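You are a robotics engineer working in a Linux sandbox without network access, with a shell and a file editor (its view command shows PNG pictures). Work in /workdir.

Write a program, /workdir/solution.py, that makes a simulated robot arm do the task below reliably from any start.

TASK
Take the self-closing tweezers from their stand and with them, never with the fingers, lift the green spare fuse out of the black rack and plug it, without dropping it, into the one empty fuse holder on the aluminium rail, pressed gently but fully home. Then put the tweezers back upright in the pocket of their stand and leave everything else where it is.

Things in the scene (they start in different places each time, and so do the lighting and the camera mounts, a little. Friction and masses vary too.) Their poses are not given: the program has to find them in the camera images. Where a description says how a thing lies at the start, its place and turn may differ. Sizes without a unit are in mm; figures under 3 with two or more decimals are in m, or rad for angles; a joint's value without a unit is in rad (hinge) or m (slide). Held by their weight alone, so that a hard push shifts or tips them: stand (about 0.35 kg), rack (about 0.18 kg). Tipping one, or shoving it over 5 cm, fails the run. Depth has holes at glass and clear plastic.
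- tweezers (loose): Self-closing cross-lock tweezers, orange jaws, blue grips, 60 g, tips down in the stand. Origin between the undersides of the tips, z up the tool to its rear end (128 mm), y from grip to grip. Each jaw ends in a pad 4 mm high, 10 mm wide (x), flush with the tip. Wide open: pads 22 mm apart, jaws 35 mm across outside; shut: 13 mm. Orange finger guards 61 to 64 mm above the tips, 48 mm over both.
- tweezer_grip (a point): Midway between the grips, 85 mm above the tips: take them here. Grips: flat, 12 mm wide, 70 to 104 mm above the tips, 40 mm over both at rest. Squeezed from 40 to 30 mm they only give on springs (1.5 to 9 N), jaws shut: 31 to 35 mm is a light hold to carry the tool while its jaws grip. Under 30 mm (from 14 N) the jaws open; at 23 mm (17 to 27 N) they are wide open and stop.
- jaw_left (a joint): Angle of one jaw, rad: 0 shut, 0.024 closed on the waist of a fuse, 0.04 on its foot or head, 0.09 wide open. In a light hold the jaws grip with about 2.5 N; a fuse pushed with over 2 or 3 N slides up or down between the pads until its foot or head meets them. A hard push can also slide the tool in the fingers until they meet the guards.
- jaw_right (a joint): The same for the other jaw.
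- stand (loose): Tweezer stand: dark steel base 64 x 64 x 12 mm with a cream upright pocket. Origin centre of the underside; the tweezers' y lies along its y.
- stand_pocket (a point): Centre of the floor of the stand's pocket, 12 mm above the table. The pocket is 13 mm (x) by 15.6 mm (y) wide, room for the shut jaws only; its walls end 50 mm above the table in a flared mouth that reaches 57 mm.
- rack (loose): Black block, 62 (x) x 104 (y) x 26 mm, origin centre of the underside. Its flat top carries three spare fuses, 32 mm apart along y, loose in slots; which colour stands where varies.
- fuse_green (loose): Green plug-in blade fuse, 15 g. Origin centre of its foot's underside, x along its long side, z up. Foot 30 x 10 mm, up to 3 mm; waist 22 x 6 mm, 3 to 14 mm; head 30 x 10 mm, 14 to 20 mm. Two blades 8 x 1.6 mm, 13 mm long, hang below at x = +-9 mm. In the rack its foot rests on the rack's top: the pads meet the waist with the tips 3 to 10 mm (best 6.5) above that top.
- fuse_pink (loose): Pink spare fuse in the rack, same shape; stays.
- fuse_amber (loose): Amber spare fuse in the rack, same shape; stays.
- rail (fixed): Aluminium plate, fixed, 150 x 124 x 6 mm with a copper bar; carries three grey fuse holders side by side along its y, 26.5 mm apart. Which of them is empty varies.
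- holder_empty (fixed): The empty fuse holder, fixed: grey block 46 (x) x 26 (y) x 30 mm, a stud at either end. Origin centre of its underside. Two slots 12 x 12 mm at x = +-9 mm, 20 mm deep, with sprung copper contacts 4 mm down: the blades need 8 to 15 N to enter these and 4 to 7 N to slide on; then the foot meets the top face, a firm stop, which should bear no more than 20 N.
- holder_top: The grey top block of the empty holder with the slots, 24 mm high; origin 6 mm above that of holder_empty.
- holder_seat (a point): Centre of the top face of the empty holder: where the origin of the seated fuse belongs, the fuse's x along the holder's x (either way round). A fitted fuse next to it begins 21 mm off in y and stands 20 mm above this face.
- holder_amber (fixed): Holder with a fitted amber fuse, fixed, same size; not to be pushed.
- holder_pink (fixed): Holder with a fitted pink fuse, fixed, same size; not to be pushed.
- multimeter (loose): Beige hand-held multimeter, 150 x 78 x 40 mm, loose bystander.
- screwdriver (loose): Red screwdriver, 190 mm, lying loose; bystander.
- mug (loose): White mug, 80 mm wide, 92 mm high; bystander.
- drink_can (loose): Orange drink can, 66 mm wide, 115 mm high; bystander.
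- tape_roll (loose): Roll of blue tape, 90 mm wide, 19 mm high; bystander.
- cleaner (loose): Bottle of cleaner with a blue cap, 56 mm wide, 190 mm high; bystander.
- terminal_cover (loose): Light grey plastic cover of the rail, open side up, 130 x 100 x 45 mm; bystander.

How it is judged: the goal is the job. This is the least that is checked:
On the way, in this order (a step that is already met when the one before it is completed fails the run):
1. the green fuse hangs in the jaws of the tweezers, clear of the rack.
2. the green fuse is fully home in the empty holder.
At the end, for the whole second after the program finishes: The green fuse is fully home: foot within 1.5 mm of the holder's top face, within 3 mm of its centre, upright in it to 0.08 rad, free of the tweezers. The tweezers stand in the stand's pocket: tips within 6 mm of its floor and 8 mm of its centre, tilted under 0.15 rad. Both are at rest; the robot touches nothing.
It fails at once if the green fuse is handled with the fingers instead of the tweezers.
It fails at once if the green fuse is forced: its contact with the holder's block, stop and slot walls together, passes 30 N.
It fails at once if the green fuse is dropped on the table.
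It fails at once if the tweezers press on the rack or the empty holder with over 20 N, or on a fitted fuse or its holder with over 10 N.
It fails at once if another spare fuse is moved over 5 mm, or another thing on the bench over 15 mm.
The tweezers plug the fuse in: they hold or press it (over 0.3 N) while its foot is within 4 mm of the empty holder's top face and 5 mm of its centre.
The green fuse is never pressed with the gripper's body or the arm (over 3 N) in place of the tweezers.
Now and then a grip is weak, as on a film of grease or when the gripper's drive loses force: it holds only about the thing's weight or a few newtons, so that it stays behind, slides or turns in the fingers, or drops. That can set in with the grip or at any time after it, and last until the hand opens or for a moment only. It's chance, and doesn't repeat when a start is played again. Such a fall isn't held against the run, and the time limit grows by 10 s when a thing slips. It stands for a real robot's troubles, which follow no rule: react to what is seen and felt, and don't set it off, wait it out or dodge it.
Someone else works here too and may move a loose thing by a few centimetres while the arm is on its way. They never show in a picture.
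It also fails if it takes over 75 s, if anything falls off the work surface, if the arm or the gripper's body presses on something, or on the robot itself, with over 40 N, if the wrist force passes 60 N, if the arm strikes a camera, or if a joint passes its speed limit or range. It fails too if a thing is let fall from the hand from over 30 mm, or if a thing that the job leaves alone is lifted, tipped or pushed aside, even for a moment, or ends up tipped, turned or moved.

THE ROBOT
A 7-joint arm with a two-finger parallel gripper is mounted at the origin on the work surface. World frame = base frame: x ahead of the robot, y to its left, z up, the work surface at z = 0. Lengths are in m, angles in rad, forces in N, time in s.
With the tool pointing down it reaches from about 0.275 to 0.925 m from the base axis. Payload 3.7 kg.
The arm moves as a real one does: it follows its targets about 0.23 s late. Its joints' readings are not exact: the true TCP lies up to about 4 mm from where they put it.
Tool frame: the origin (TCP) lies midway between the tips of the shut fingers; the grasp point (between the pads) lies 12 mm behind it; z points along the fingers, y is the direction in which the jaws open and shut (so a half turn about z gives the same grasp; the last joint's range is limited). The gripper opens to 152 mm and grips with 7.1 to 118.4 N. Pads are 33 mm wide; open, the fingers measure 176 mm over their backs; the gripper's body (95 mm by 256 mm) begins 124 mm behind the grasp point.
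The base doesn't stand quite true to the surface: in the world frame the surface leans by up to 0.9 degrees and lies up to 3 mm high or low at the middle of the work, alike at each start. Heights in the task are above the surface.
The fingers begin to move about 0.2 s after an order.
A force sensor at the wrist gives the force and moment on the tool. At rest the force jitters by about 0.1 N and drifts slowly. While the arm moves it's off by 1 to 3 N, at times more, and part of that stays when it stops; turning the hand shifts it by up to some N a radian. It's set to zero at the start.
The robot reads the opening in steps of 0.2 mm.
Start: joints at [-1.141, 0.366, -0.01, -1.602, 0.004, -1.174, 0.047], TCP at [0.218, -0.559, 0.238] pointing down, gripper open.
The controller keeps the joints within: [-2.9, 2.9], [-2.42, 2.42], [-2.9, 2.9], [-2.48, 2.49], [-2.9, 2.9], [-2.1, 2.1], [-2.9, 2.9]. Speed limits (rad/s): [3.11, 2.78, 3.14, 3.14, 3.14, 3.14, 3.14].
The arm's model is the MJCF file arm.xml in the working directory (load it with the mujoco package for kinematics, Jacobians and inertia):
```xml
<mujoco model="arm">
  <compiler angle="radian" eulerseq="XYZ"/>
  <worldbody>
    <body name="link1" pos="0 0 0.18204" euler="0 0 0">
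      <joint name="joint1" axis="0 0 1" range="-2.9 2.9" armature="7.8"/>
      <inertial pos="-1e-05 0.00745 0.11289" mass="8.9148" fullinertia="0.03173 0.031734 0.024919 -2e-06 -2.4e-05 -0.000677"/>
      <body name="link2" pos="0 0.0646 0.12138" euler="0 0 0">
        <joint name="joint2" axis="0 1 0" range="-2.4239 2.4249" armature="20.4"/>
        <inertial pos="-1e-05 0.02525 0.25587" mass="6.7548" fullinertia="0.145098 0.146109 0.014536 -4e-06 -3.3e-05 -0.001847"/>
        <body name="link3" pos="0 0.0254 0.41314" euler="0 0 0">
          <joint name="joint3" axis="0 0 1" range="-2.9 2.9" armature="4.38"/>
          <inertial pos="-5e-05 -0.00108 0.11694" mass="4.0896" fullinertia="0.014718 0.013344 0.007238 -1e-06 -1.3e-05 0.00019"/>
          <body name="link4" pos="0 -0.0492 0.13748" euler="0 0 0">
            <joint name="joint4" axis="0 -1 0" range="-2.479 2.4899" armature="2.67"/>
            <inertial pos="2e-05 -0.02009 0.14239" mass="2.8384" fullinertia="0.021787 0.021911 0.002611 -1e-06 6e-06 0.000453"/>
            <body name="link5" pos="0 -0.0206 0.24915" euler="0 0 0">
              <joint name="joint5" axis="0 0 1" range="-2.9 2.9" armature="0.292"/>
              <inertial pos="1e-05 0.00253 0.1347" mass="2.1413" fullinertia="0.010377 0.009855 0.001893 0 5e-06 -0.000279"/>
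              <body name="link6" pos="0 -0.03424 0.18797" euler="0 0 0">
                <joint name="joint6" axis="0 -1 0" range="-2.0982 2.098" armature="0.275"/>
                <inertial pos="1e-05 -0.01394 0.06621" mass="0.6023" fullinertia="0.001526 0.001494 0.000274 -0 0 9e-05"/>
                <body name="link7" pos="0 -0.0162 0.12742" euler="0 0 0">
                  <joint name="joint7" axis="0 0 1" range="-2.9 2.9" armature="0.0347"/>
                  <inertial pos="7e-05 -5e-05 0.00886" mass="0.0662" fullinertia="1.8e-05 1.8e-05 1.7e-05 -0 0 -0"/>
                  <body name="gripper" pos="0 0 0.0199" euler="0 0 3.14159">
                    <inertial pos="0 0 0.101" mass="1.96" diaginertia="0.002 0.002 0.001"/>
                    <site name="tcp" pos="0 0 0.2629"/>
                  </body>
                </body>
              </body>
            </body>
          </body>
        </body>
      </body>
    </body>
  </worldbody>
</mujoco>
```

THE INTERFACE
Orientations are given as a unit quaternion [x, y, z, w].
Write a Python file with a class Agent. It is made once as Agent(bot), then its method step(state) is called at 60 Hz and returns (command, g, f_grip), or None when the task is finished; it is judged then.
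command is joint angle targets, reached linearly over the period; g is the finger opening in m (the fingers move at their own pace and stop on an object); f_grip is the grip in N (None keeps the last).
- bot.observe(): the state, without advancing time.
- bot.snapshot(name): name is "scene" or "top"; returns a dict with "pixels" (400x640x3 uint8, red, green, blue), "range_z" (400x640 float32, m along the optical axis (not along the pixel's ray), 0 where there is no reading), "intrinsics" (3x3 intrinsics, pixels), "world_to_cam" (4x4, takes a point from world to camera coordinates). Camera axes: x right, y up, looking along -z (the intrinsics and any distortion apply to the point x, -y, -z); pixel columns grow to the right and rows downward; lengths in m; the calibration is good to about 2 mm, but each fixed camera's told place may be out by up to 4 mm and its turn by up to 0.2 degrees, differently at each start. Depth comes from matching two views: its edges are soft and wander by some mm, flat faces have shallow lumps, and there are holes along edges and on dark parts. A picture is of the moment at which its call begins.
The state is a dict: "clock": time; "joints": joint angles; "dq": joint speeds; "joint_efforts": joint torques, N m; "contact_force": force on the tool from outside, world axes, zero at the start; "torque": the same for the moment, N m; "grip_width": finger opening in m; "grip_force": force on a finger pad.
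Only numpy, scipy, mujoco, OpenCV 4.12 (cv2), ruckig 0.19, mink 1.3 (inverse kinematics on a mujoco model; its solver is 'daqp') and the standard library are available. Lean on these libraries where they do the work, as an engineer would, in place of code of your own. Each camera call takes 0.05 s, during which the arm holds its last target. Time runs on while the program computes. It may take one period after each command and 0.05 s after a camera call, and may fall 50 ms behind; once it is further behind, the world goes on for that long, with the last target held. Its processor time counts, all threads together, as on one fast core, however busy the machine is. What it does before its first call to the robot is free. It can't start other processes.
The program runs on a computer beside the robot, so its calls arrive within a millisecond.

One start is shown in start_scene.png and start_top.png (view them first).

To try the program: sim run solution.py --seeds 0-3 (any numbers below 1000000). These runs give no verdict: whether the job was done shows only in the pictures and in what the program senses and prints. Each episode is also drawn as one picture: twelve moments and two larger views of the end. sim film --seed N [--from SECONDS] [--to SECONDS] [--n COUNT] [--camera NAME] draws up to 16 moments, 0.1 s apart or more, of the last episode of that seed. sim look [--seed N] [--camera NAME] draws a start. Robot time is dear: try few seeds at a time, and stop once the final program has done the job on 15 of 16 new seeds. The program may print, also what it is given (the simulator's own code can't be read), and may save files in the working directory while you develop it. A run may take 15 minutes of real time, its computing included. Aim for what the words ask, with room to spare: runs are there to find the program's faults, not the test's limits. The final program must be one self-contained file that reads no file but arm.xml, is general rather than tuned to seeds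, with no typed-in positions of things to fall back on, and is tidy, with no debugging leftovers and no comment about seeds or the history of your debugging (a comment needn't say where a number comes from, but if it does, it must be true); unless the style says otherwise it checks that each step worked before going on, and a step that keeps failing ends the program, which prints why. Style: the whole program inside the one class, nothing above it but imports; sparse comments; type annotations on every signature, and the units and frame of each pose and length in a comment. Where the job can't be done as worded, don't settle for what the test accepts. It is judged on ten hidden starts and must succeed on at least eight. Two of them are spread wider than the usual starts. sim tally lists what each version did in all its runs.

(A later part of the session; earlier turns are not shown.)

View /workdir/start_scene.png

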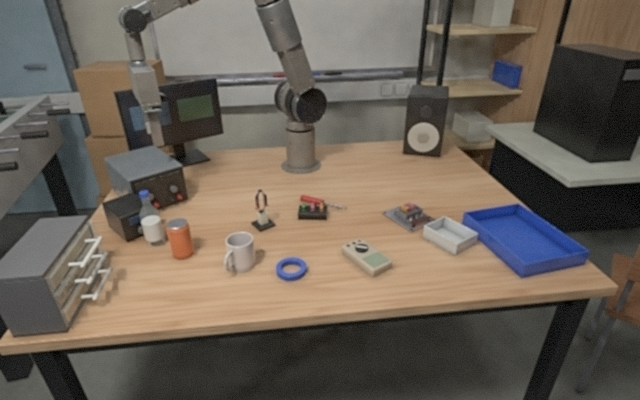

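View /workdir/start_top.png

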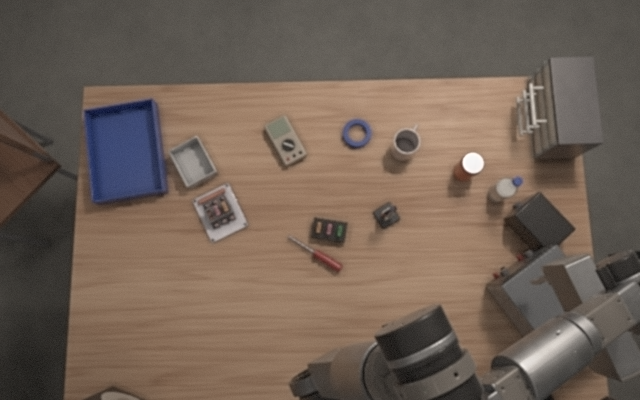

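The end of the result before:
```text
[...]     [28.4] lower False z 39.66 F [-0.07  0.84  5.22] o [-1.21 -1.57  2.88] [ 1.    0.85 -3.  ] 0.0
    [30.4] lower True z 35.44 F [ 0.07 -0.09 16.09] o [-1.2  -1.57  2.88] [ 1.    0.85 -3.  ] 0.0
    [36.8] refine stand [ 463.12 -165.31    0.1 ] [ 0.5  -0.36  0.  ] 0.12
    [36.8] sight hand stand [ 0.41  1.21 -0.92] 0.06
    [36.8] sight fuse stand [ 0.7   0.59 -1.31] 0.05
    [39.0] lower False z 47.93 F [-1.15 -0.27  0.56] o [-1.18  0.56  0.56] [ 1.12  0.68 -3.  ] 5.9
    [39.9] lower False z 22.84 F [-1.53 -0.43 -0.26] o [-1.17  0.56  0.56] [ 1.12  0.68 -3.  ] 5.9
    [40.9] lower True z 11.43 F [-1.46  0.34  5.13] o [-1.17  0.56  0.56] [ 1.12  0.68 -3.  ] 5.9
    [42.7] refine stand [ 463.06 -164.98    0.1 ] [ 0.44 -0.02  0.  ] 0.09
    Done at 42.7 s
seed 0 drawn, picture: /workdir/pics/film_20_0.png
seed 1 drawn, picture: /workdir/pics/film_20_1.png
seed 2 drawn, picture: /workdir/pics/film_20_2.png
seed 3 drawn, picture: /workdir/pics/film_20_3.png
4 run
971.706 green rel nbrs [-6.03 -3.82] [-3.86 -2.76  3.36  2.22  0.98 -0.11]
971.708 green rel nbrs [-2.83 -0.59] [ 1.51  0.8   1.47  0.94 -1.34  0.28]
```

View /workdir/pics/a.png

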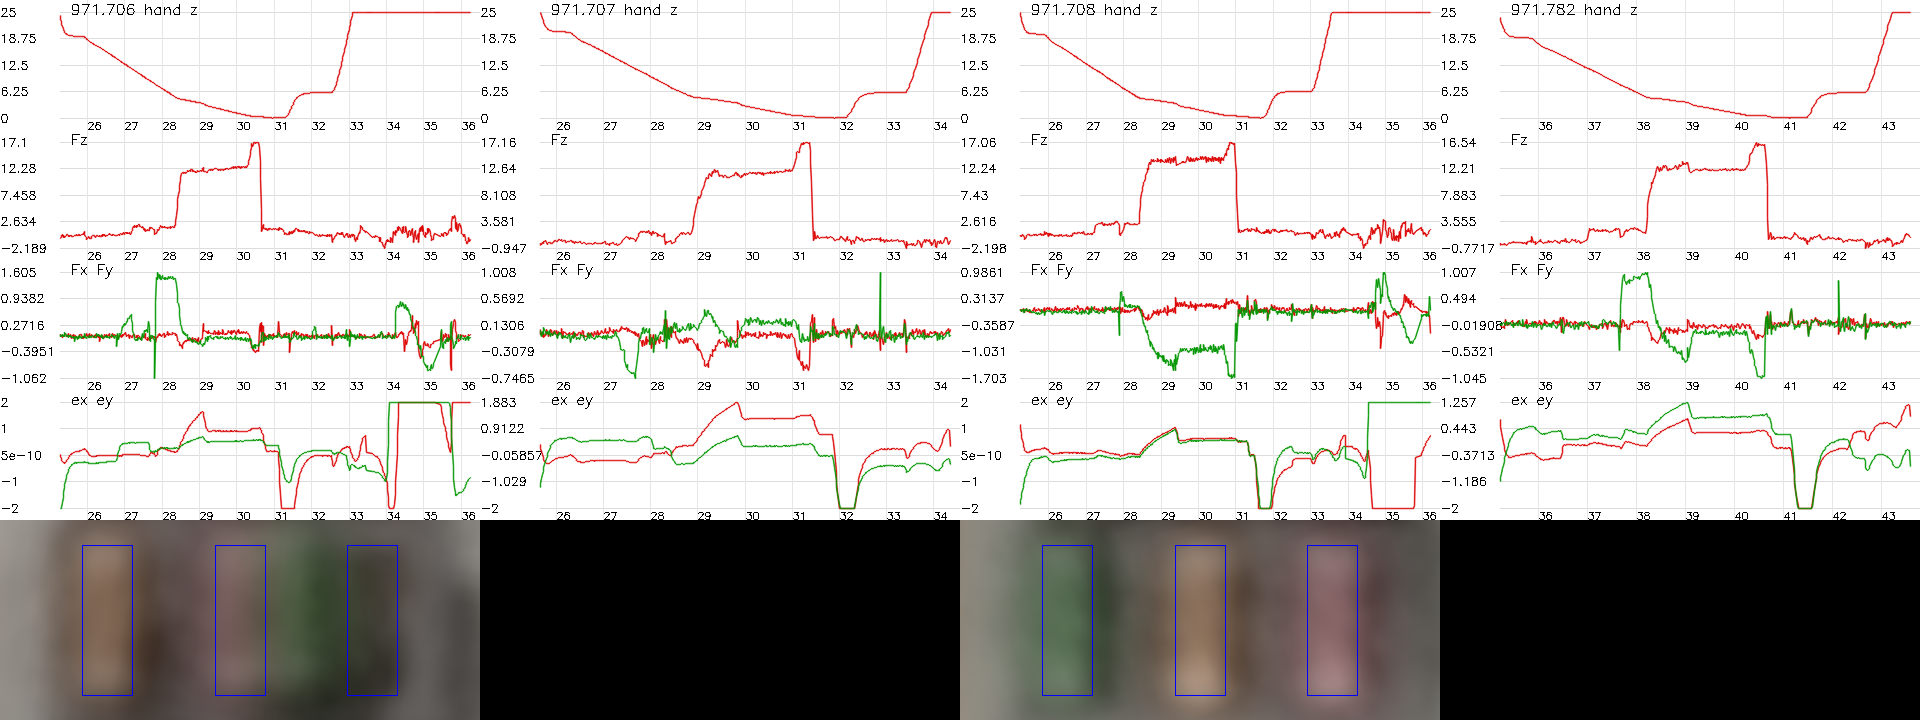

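```bash
cd /workdir; cat > dev/vw2.py <<'E'
import sys;sys.path.insert(0,'dev')
from vw import *
rows=[]
for f in sorted(glob.glob('data/run_*'))[-int(sys.argv[1]):]:
    L,V=load(f[9:-4]);ims=[]
    for v in V[2:]:
        a=agent(v);P=a._held('tips')[:3,3];S=a._site('rail',.036)[:3,3]
        if v['cam']!='scene' or P[2]>.14 or np.linalg.norm((P-S)[:2])>.03:continue
        u,w=a._project(v,S+a.scene_shift['rail']).astype(int)
        c=v['rgb'][w-26:w+8,u-16:u+16];c=c+1.2*(c-cv2.GaussianBlur(c,(0,0),1))
        im=cv2.resize((255*(c.clip(0,255)/255)**.8).astype(np.uint8),None,fx=14,fy=14,interpolation=cv2.INTER_LANCZOS4)
        cv2.putText(im,f"{f[-11:-4]} {v['t']:.1f}",(5,20),0,.6,(255,255,0));ims.append(im)
    if ims:rows.append(np.vstack([ims[0],ims[-1]]))
rows+=[rows[0]*0]*(-len(rows)%4)
cv2.imwrite('pics/b.png',np.vstack([np.hstack(rows[i:i+4]) for i in range(0,len(rows),4)])[...,::-1])
E
python dev/vw2.py 4; sim film --seed 3 --from 26 --to 35 --n 4
```

View /workdir/pics/b.png

```text
picture: /workdir/pics/part_0_3.png
```

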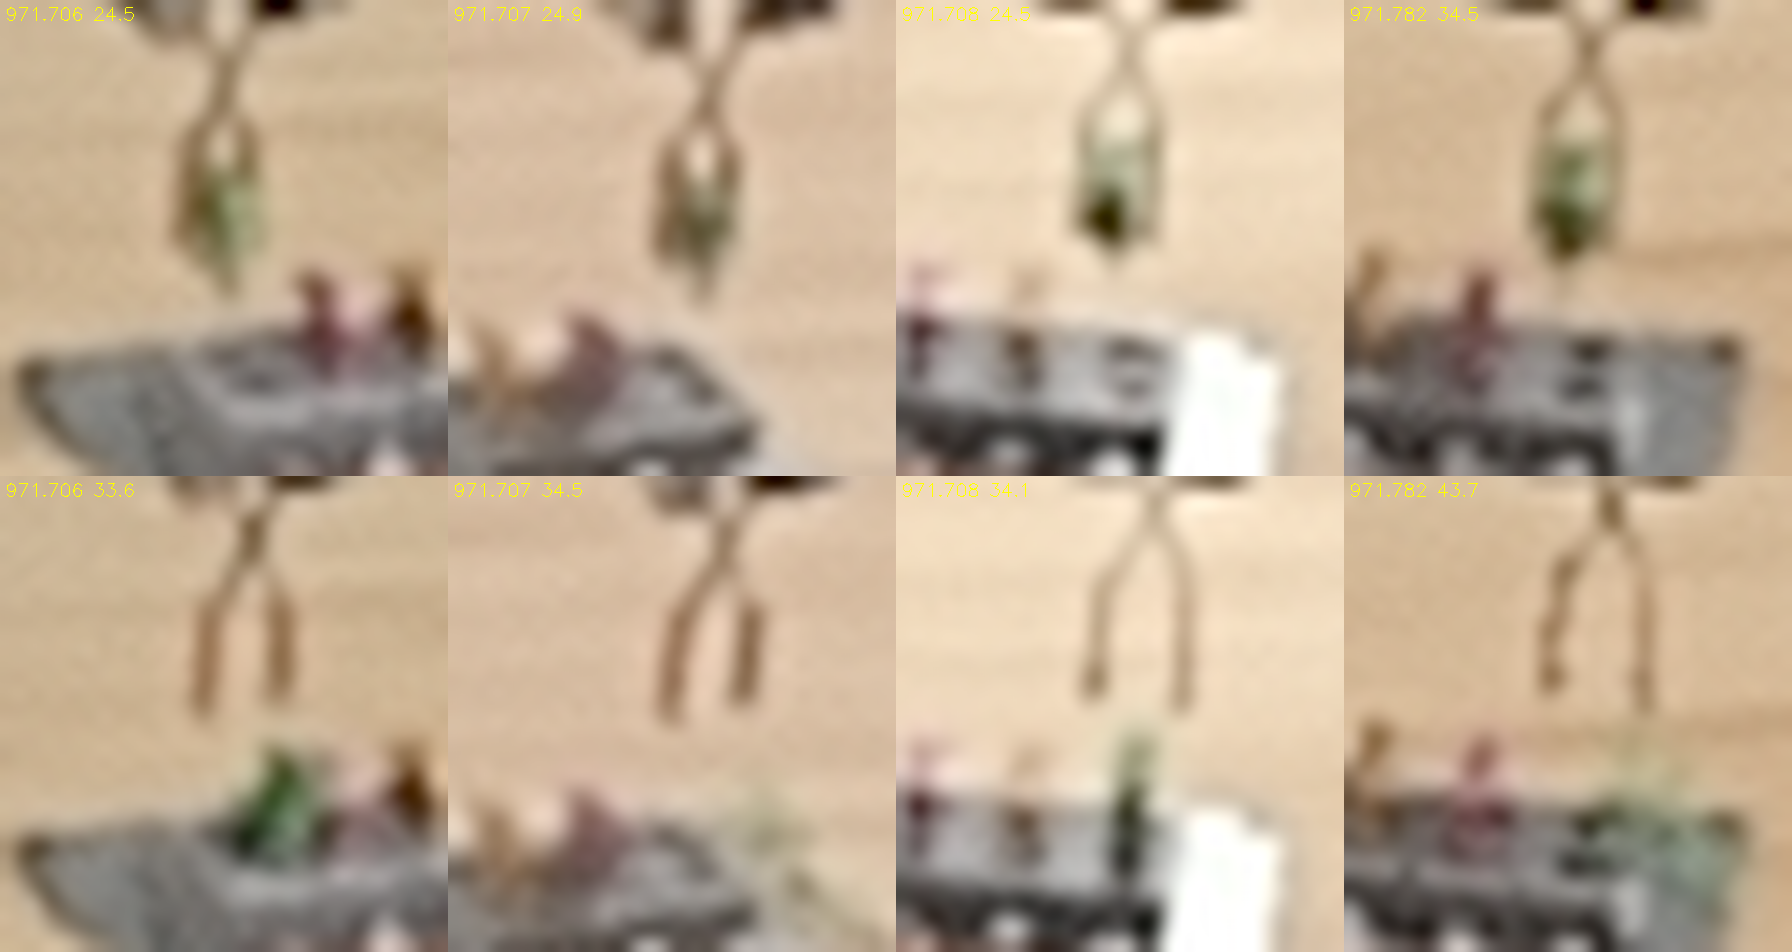

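```bash
cd /workdir; sim film --seed 3 --from 26 --to 33.5 --n 16; python - <<'E'
import cv2,glob,os
f=max(glob.glob('pics/part*'),key=os.path.getmtime);a=cv2.imread(f);print(f,a.shape)
E
python dev/pl.py 971.706 18 34
```

View /workdir/pics/a.png

View /workdir/pics/part_0_3.png

```text
picture: /workdir/pics/part_1_3.png
pics/part_1_3.png (900, 1200, 3)
```

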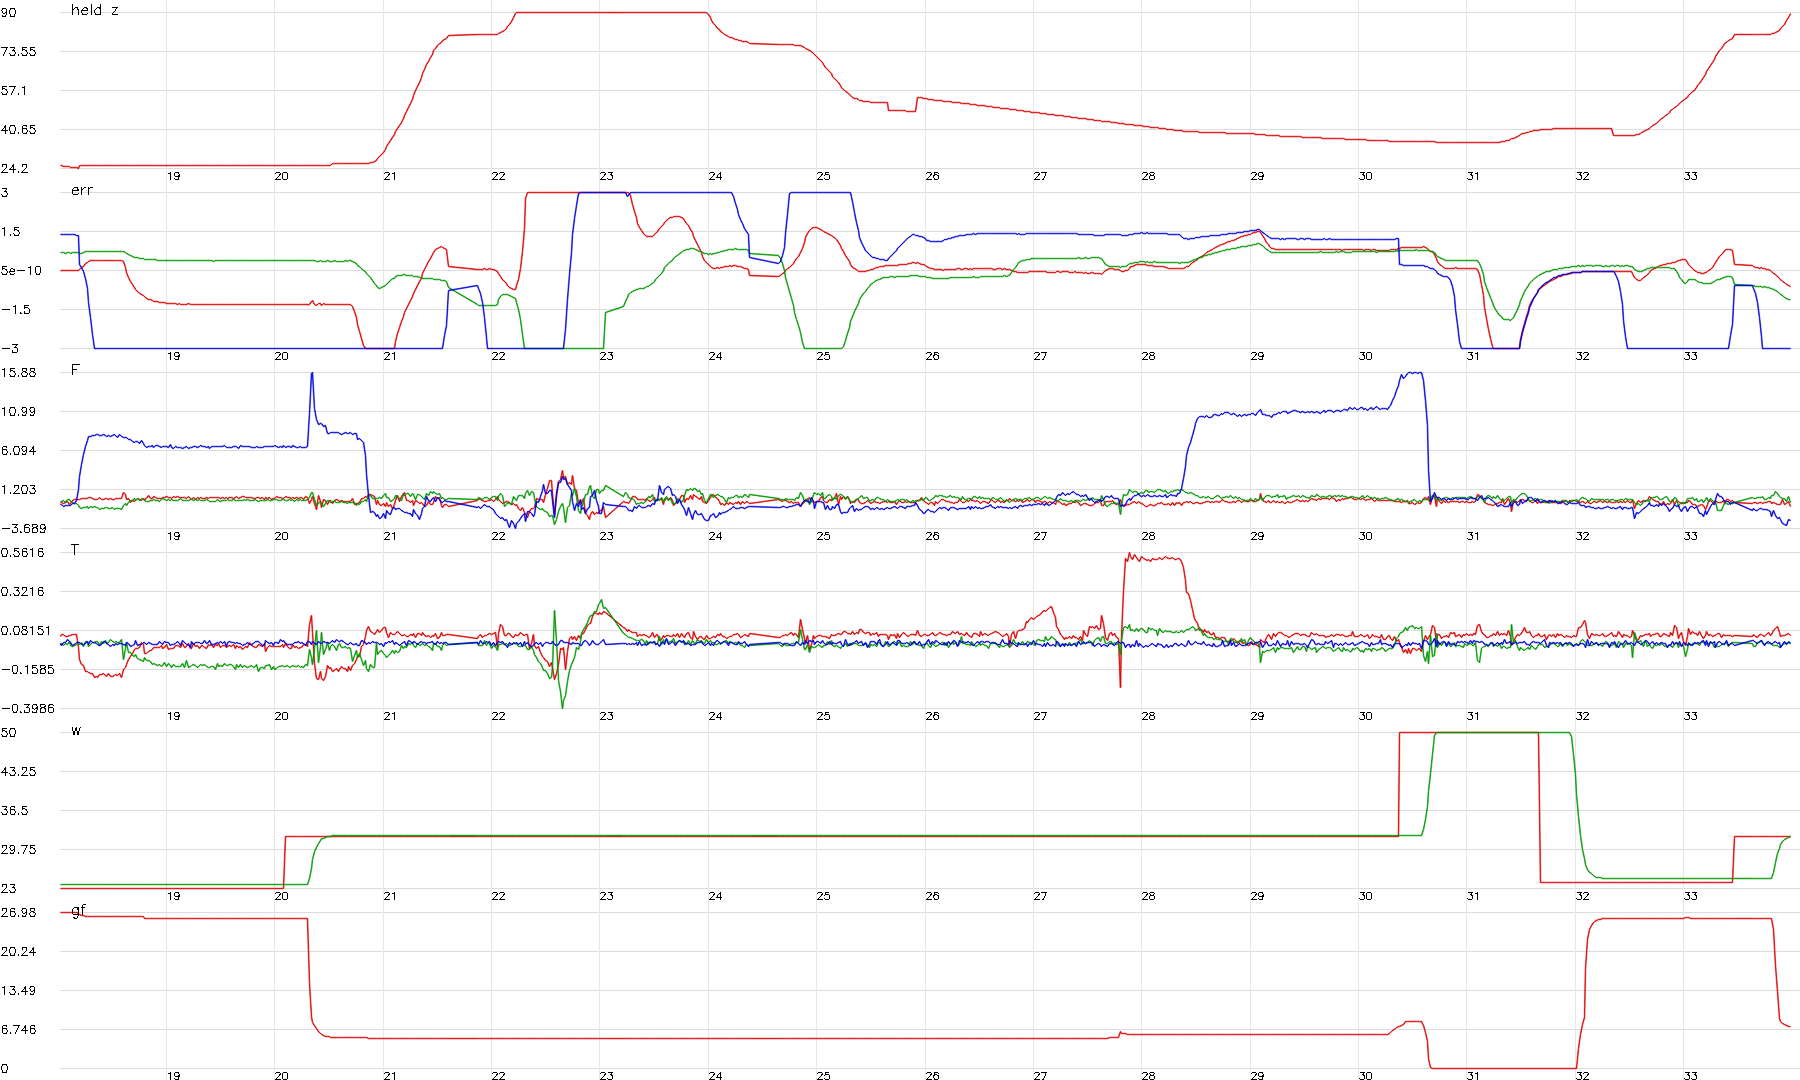

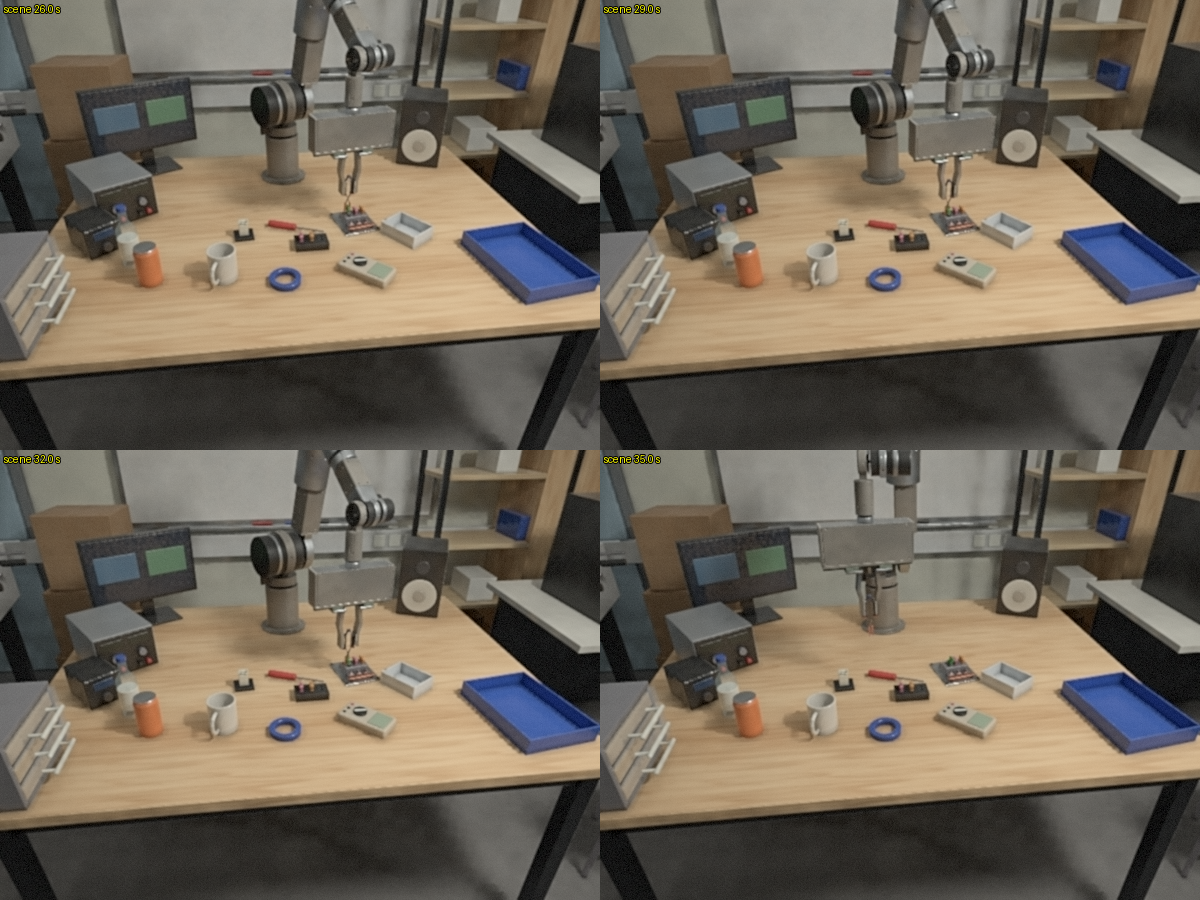

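```bash
cd /workdir; cat > dev/sg.py <<'E'
import sys;sys.path.insert(0,'dev')
from vw import *
np.set_printoptions(precision=2,suppress=True,linewidth=200)
ims=[]
for f in sorted(glob.glob('data/run_*'))[-int(sys.argv[1]):]:
    L,V=load(f[9:-4])
    for i,v in enumerate(V):
        if i<2:continue
        a=agent(v);P=a._held('tips')[:3,3];S=a._site('rail',.036)[:3,3]
        if v['cam']!='scene' or P[2]>.14 or np.linalg.norm((P-S)[:2])>.03 or not a.loaded:continue
        row=[]
        for bn,b in(('fresh',V[i-1]),('first',V[1])):
            a.backdrop=b
            for pt,fo in(('hand',('finger','shin')),('fuse',('fuse','jaw'))):
                p,ax,m=a._sight(pt,'rail',v,fo);print(f[-11:-4],bn,pt,(p-a._held(pt)[:3,3])*1e3,round(m,2))
        u,w=a._project(v,P+a.scene_shift['rail']).astype(int)-[20,45]
        for vv in(v,V[i-1]):
            im=cv2.resize(vv['rgb'][w:w+66,u:u+40].astype(np.uint8),None,fx=10,fy=10,interpolation=cv2.INTER_CUBIC)
            pl=a.places['rail']
            if vv is v:
              for c in a._corners(a._placed(a._placed([p for p in a._thing('rail') if p[0].startswith(('fuse','block','slot'))],a._pose(pl[0],pl[1],0,pl[2]))+[p for p in a._held_parts() if p[0].startswith(('fi','sh','jaw','fuse'))],a._pose(*a.scene_shift['rail']))):
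                cv2.polylines(im,[cv2.convexHull(((a._project(v,c)-[u,w]+.5)*10).astype(np.int32))],True,(0,0,255),1)
            row.append(im)
        ims.append(np.vstack(row))
cv2.imwrite('pics/b.png',np.hstack(ims)[...,::-1])
E
python dev/sg.py 4
```

View /workdir/pics/b.png

```text
971.706 fresh hand [-1.3  -3.41  1.09] 0.13
971.706 fresh fuse [-1.06 -2.59  0.87] 0.03
971.706 first hand [-1.05 -2.96  0.78] 0.06
971.706 first fuse [-0.9  -2.11  0.77] 0.03
971.707 fresh hand [-1.2  -2.37  0.69] 0.11
971.707 fresh fuse [-0.2   0.31  0.57] 0.04
971.707 first hand [-1.51 -2.29  1.37] 0.05
971.707 first fuse [-0.69  0.1   1.32] 0.04
971.708 fresh hand [-1.1  -0.23  2.06] 0.07
971.708 fresh fuse [-0.59 -1.62  0.21] 0.03
971.708 first hand [-1.24  0.06  2.51] 0.04
971.708 first fuse [-1.08 -1.25  1.28] 0.03
971.782 fresh hand [-1.05 -1.23  1.19] 0.08
971.782 fresh fuse [-0.76 -1.93  0.2 ] 0.05
971.782 first hand [-1.12 -1.39  1.22] 0.05
971.782 first fuse [-0.44 -1.72 -0.2 ] 0.05
```

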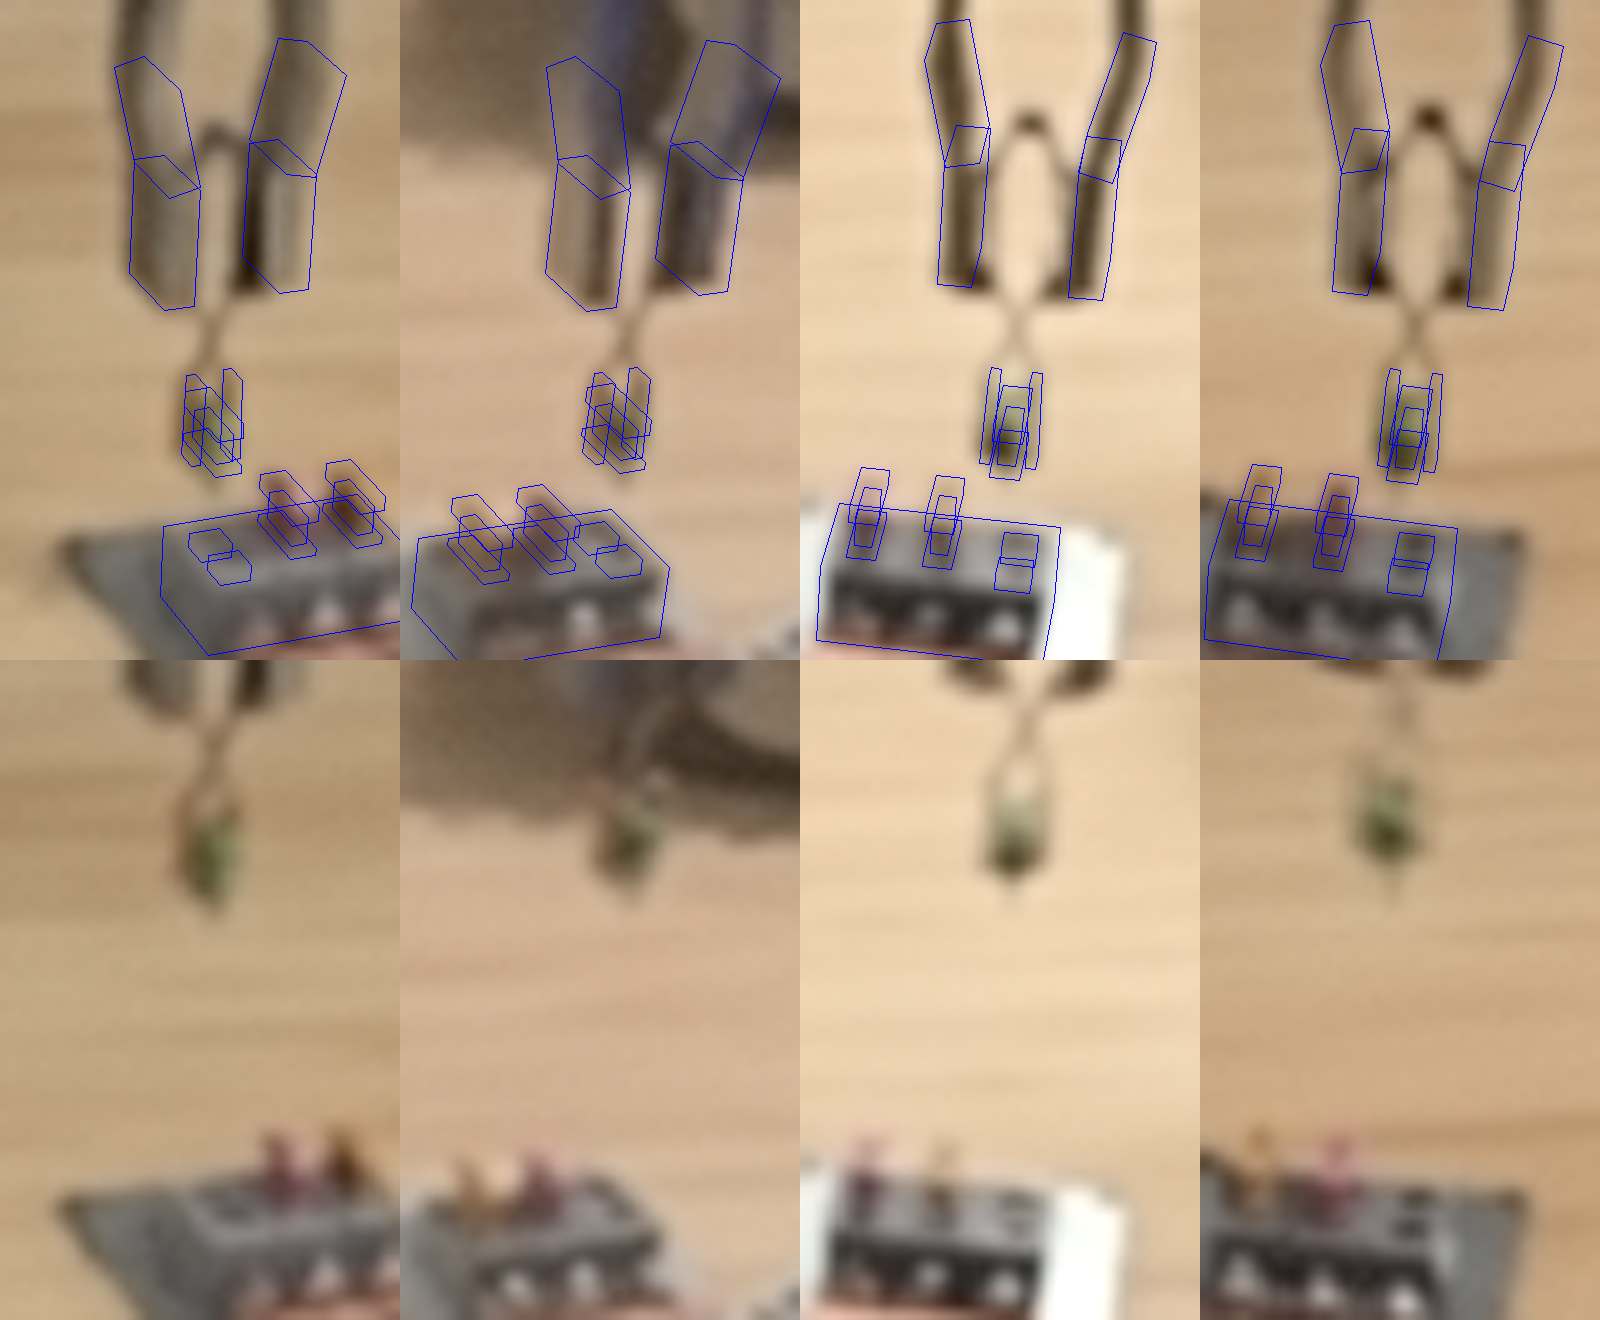

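```bash
cd /workdir; cat > /tmp/e.py <<'E'
import sys;sys.path.insert(0,'dev');from ed import *
between('''        for height, speed in ((head - 0.004''','''        yield from self._set_fingers(self.HOLD)
        self.loaded = True''','''        for height, speed in ((head - 0.004, 0.010), (self.RACK_TOP + 0.0035, 0.025)):
            if (yield from self._lower(self._aim("rack", height), speed, 3.0, zero)):
                yield from self._find_again("rack")
                return self._report("the jaws met something on the way down")
        yield from self._settle()
        yield from self._turn_upward(self.RACK_TOP + self.WAIST + self.JAW_RISE - self._held("tips")[2, 3])
''')
rep("    # Sideways distance","    # How far the tips rise as the jaws go from shut to wide open, m.\n    JAW_RISE = 0.002\n    # Sideways distance")
rep('''        pose = hand @ pivot @ self._pose(0, 0, -self.PIVOT)
''','''        pose = hand @ pivot @ self._pose(0, 0, self.JAW_RISE * self._jaw_gap() / 22 - self.PIVOT)
''')
rep('''    def _held(self''','''    def _jaw_gap(self) -> float:
        """Distance between the pads, mm."""
        return max(np.interp(self.state["grip_width"], [0.023, 0.030], [22, 0]), 6 * self.loaded)

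    def _held(self''')
rep('''            gap = max(np.interp(width, [23, 30], [22, 0]), 6 * self.loaded)
''','')
rep("self._tweezers(width, gap), self._held","self._tweezers(width, self._jaw_gap()), self._held")
rep('''        shots = [self.bot.snapshot(camera) for _ in range(3)]
        self.state = self.bot.observe()
''','''        shots = [self.bot.snapshot(camera)]
        self.state = self.bot.observe()
        shots += [self.bot.snapshot(camera) for _ in range(2)]
''')
rep('''self._search(top, self._thing(name), 2 if name == "stand" else 1)''','''self._search(top, name, 2 if name == "stand" else 1)''')
rep("view: View, parts: list[Part], count: int)","view: View, name: str, count: int)")
rep('''        ceiling = 0.07  # m
''','''        ceiling = 0.07  # m
        parts = self._thing(name)
''')
between("        costs, places = np.array(costs), []","        return places\n",'''        costs, places = np.array(costs), []
        centres = corner + (np.dstack(np.indices(costs.shape[1:])) + half + 0.5) * cell
        taken = [place for other, place in self.places.items() if other != name]
        for _ in range(count):
            for place in taken + places:
                costs[:, np.linalg.norm(centres - place[:2], axis=-1) < 0.055] = np.inf
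            k, i, j = np.unravel_index(costs.argmin(), costs.shape)
            places.append(np.r_[centres[i, j], yaws[k]])
''')
rep("            self._learn_height(height)\n","            self._learn_height(height + 0.0005)\n")
rep('''    def _regrip(self, opening: float) -> Steps:
        """Takes the tweezers anew, clear of the guards, while they stand on their tips."""''','''    def _regrip(self, opening: float) -> Steps:
        """Takes the tweezers anew, clear of the guards, while they stand on their tips."""''')
save()
E
python /tmp/e.py; sim run dev/wrap15.py --seeds 0-3 | grep -v -e locate -e refine; python dev/ins.py 4; python dev/vw2.py 4
```

View /workdir/pics/a.png

View /workdir/pics/b.png

```text
seed 0: ran (45.5 s, 2.18 s of it while the program computed)
  peaks (forces smoothed over 0.04 s; joint_speed as a share of its limit): {'wrist_N': 16.32, 'joint_speed': 0.36}
  printed:
    ID 1799216194.951
    [4.4] sight hand stand [-1.88  4.84  3.13] 0.1
    [8.8] lower True z 12.79 F [-0.68 -1.26 10.71] o [-2.48  4.52  2.48] [0. 0. 0.] 0.0
    [8.8] HEIGHT innov -0.29 raw 2.19
    [14.4] sight hand rack [ 0.41  0.21 -0.67] 0.06
    [14.4] sight fuse rack [0.   0.3  0.02] 0.07
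    [16.2] lower False z 43.7 F [0.11 0.32 0.14] o [-1.95  4.64  2.09] [-0.38  0.    0.  ] 6.0
    [16.8] lower False z 34.09 F [-0.23  0.39  0.14] o [-1.95  4.64  2.09] [-0.38  0.    0.  ] 6.0
    [20.1] sight hand rack [ 0.29 -0.11 -0.51] 0.08
    [20.1] sight fuse rack [-0.57  0.59  0.92] 0.02
    [23.4] sight hand rail [-2.06 -2.77  2.15] 0.12
    [23.4] sight fuse rail [ 1.73  0.32 -2.94] 0.04
    [26.2] lower False z 47.69 F [ 0.05  0.18 -0.02] o [-2.49  2.77  1.67] [ 0.01 -0.41 -3.  ] 6.0
    [28.6] lower False z 39.67 F [0.56 1.01 0.83] o [-2.49  2.77  1.67] [ 0.01 -0.41 -3.  ] 0.0
    [31.4] lower True z 33.78 F [ 0.36 -0.26 15.82] o [-2.49  2.77  1.67] [ 0.01 -0.41 -3.  ] 0.0
    [38.1] sight hand stand [ 0.1   0.01 -0.18] 0.11
    [38.1] sight fuse stand [-0.02  0.34  0.01] 0.06
    [40.4] lower False z 48.2 F [-0.03 -0.36 -0.03] o [-2.19  4.93  2.27] [-0.16 -0.35 -3.  ] 6.0
    [41.2] lower False z 23.35 F [ 0.48 -0.03 -0.5 ] o [-2.19  4.93  2.27] [-0.16 -0.35 -3.  ] 6.0
    [42.1] lower True z 11.53 F [ 0.08 -0.35  5.55] o [-2.19  4.93  2.27] [-0.16 -0.35 -3.  ] 6.0
    Done at 44.0 s
seed 1: ran (44.06 s, 2.12 s of it while the program computed)
  peaks (forces smoothed over 0.04 s; joint_speed as a share of its limit): {'wrist_N': 15.31, 'joint_speed': 0.63}
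  printed:
    ID 1799216195.003
    [5.0] sight hand stand [ 0.23  7.41 -0.38] 0.26
    [8.6] lower True z 17.77 F [ 1.03 -1.75 10.  ] o [ 0.31  6.98 -0.31] [0. 0. 0.] 0.0
    [8.6] HEIGHT innov -5.27 raw -5.57
    [14.3] sight hand rack [0.04 2.12 0.39] 0.06
    [14.3] sight fuse rack [-0.42 -0.03  0.64] 0.09
    [16.2] lower False z 43.75 F [-0.58  0.04  0.55] o [-6.13  8.32 -4.78] [5.04 0.   0.  ] 5.9
    [16.8] lower False z 33.66 F [-0.22 -0.    0.49] o [-6.13  8.32 -4.78] [5.04 0.   0.  ] 5.9
    [19.8] sight hand rack [ 0.46  0.92 -0.6 ] 0.08
    [19.8] sight fuse rack [ 0.4  -0.77 -0.78] 0.03
    [22.8] sight hand rail [-0.64  0.02  1.3 ] 0.09
    [22.8] sight fuse rail [ 0.01 -0.65 -0.36] 0.02
    [25.7] lower False z 47.68 F [0.36 0.21 0.03] o [-6.26  7.99 -4.47] [ 5.07  0.27 -3.  ] 5.9
    [28.4] lower False z 40.05 F [ 0.01 -0.69 13.13] o [-6.26  7.99 -4.47] [ 5.07  0.27 -3.  ] 0.0
    [30.6] lower True z 35.83 F [-0.17 -0.07 15.6 ] o [-6.26  7.99 -4.47] [ 5.07  0.27 -3.  ] 0.0
    [36.8] sight hand stand [-1.29  1.19  2.68] 0.13
    [36.8] sight fuse stand [-0.74 -0.93  1.32] 0.05
    [39.2] lower False z 48.12 F [-0.55  0.89  0.33] o [-6.99  8.32 -4.79] [ 5.28  0.68 -3.  ] 5.9
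    [40.0] lower False z 23.21 F [-0.23 -0.38  0.06] o [-6.99  8.32 -4.79] [ 5.28  0.68 -3.  ] 5.9
    [40.8] lower True z 12.63 F [-0.47  0.52  5.22] o [-6.99  8.32 -4.79] [ 5.28  0.68 -3.  ] 5.9
    Done at 42.5 s
seed 2: ran (38.94 s, 3.27 s of it while the program computed)
  peaks (forces smoothed over 0.04 s; joint_speed as a share of its limit): {'wrist_N': 13.77, 'joint_speed': 0.69}
  printed:
    ID 1799216194.952
    [4.3] sight hand stand [ 1.22 -1.35 -2.32] 0.06
    [9.0] lower True z 10.6 F [-1.57 -2.33 10.72] o [ 1.66 -1.24 -1.85] [0. 0. 0.] 0.0
    [9.0] HEIGHT innov 1.9 raw 0.05
    [15.0] sight hand rack [-1.47  1.38  3.29] 0.23
    [15.0] sight fuse rack [-0.63 -0.78  0.88] 0.51
    [16.4] lower True z 48.12 F [0.04 0.31 3.44] o [ 1.18 -0.49  1.29] [0.01 0.   0.  ] 6.0
    16.4 s: looking for the rack again
    18.4 s: the jaws met something on the way down
    [21.6] sight hand rack [-0.51 -0.66  0.78] 0.22
    [21.6] sight fuse rack [ 1.3  -2.47 -2.98] 0.43
    21.6 s: the tweezers have slipped: 17 mm, 0.26 rad
    25.0 s: looking for the stand again
    [30.1] sight hand stand [ 0.01  3.46 -0.38] 0.09
    [30.1] sight fuse stand [-1.83  0.69  3.25] 0.21
    [32.3] lower False z 48.21 F [0.41 0.62 0.15] o [-0.89  0.24  0.24] [1.7 0.  0. ] 16.7
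    [32.5] lower True z 45.41 F [-1.7   0.6   6.54] o [-0.89  0.24  0.24] [1.7 0.  0. ] 16.7
    32.5 s: looking for the stand again
    34.5 s: the tweezers stuck above the pocket's floor
    Gave up at 37.5 s: the tweezers fell out of the fingers
seed 3: ran (43.84 s, 1.99 s of it while the program computed)
  peaks (forces smoothed over 0.04 s; joint_speed as a share of its limit): {'wrist_N': 15.78, 'joint_speed': 0.34}
  printed:
    ID 1799216194.952
    [4.5] sight hand stand [-0.6   0.46  1.18] 0.07
    [9.0] lower True z 12.47 F [ 0.3  -0.28 11.4 ] o [-0.82  0.42  0.94] [0. 0. 0.] 0.0
    [9.0] HEIGHT innov 0.03 raw 0.97
    [14.8] sight hand rack [-1.35 -0.09  2.46] 0.08
    [14.8] sight fuse rack [ 1.28 -0.42 -2.23] 0.06
    [16.7] lower False z 43.92 F [-0.91  0.11 -0.19] o [-3.32  0.2   0.52] [3.44 0.   0.  ] 6.0
    [17.2] lower False z 34.15 F [0.02 0.27 0.01] o [-3.32  0.2   0.52] [3.44 0.   0.  ] 6.0
    [20.3] sight hand rack [-0.05  0.38  0.21] 0.07
    [20.3] sight fuse rack [ 0.45 -0.8  -0.98] 0.02
    [23.0] sight hand rail [-0.97 -2.28  0.96] 0.11
    [23.0] sight fuse rail [-0.91 -2.17  0.77] 0.04
    [25.9] lower False z 47.65 F [-0.08  0.3   0.7 ] o [-3.18 -1.33  1.1 ] [ 3.24 -0.3  -3.  ] 6.0
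    [28.6] lower False z 39.97 F [ 0.3   0.69 12.07] o [-3.18 -1.33  1.1 ] [ 3.24 -0.3  -3.  ] 0.0
    [30.1] lower True z 36.55 F [-0.34  0.82 15.57] o [-3.18 -1.33  1.1 ] [ 3.24 -0.3  -3.  ] 0.0
    [36.3] sight hand stand [ 0.47  1.4  -1.05] 0.06
    [36.3] sight fuse stand [ 0.35  1.35 -0.72] 0.07
    [38.6] lower False z 48.28 F [ 0.19 -1.05  0.06] o [-3.12  0.91  0.57] [ 3.22 -0.3  -3.  ] 6.0
    [39.3] lower False z 23.67 F [ 0.6   0.24 -0.28] o [-3.12  0.91  0.57] [ 3.22 -0.3  -3.  ] 6.0
    [40.5] lower True z 10.7 F [-0.24 -0.26  3.75] o [-3.12  0.91  0.57] [ 3.22 -0.3  -3.  ] 6.0
    Done at 42.3 s
seed 0 drawn, picture: /workdir/pics/film_24_0.png
seed 1 drawn, picture: /workdir/pics/film_24_1.png
seed 2 drawn, picture: /workdir/pics/film_24_2.png
seed 3 drawn, picture: /workdir/pics/film_24_3.png
4 run
194.951 green rel nbrs [-0.24  2.71] [2.13 1.32 0.91 1.41 1.28 4.08]
195.003 green rel nbrs [-3.84 -1.93] [ 1.65  1.13  1.7   1.06 -2.16 -0.83]
```

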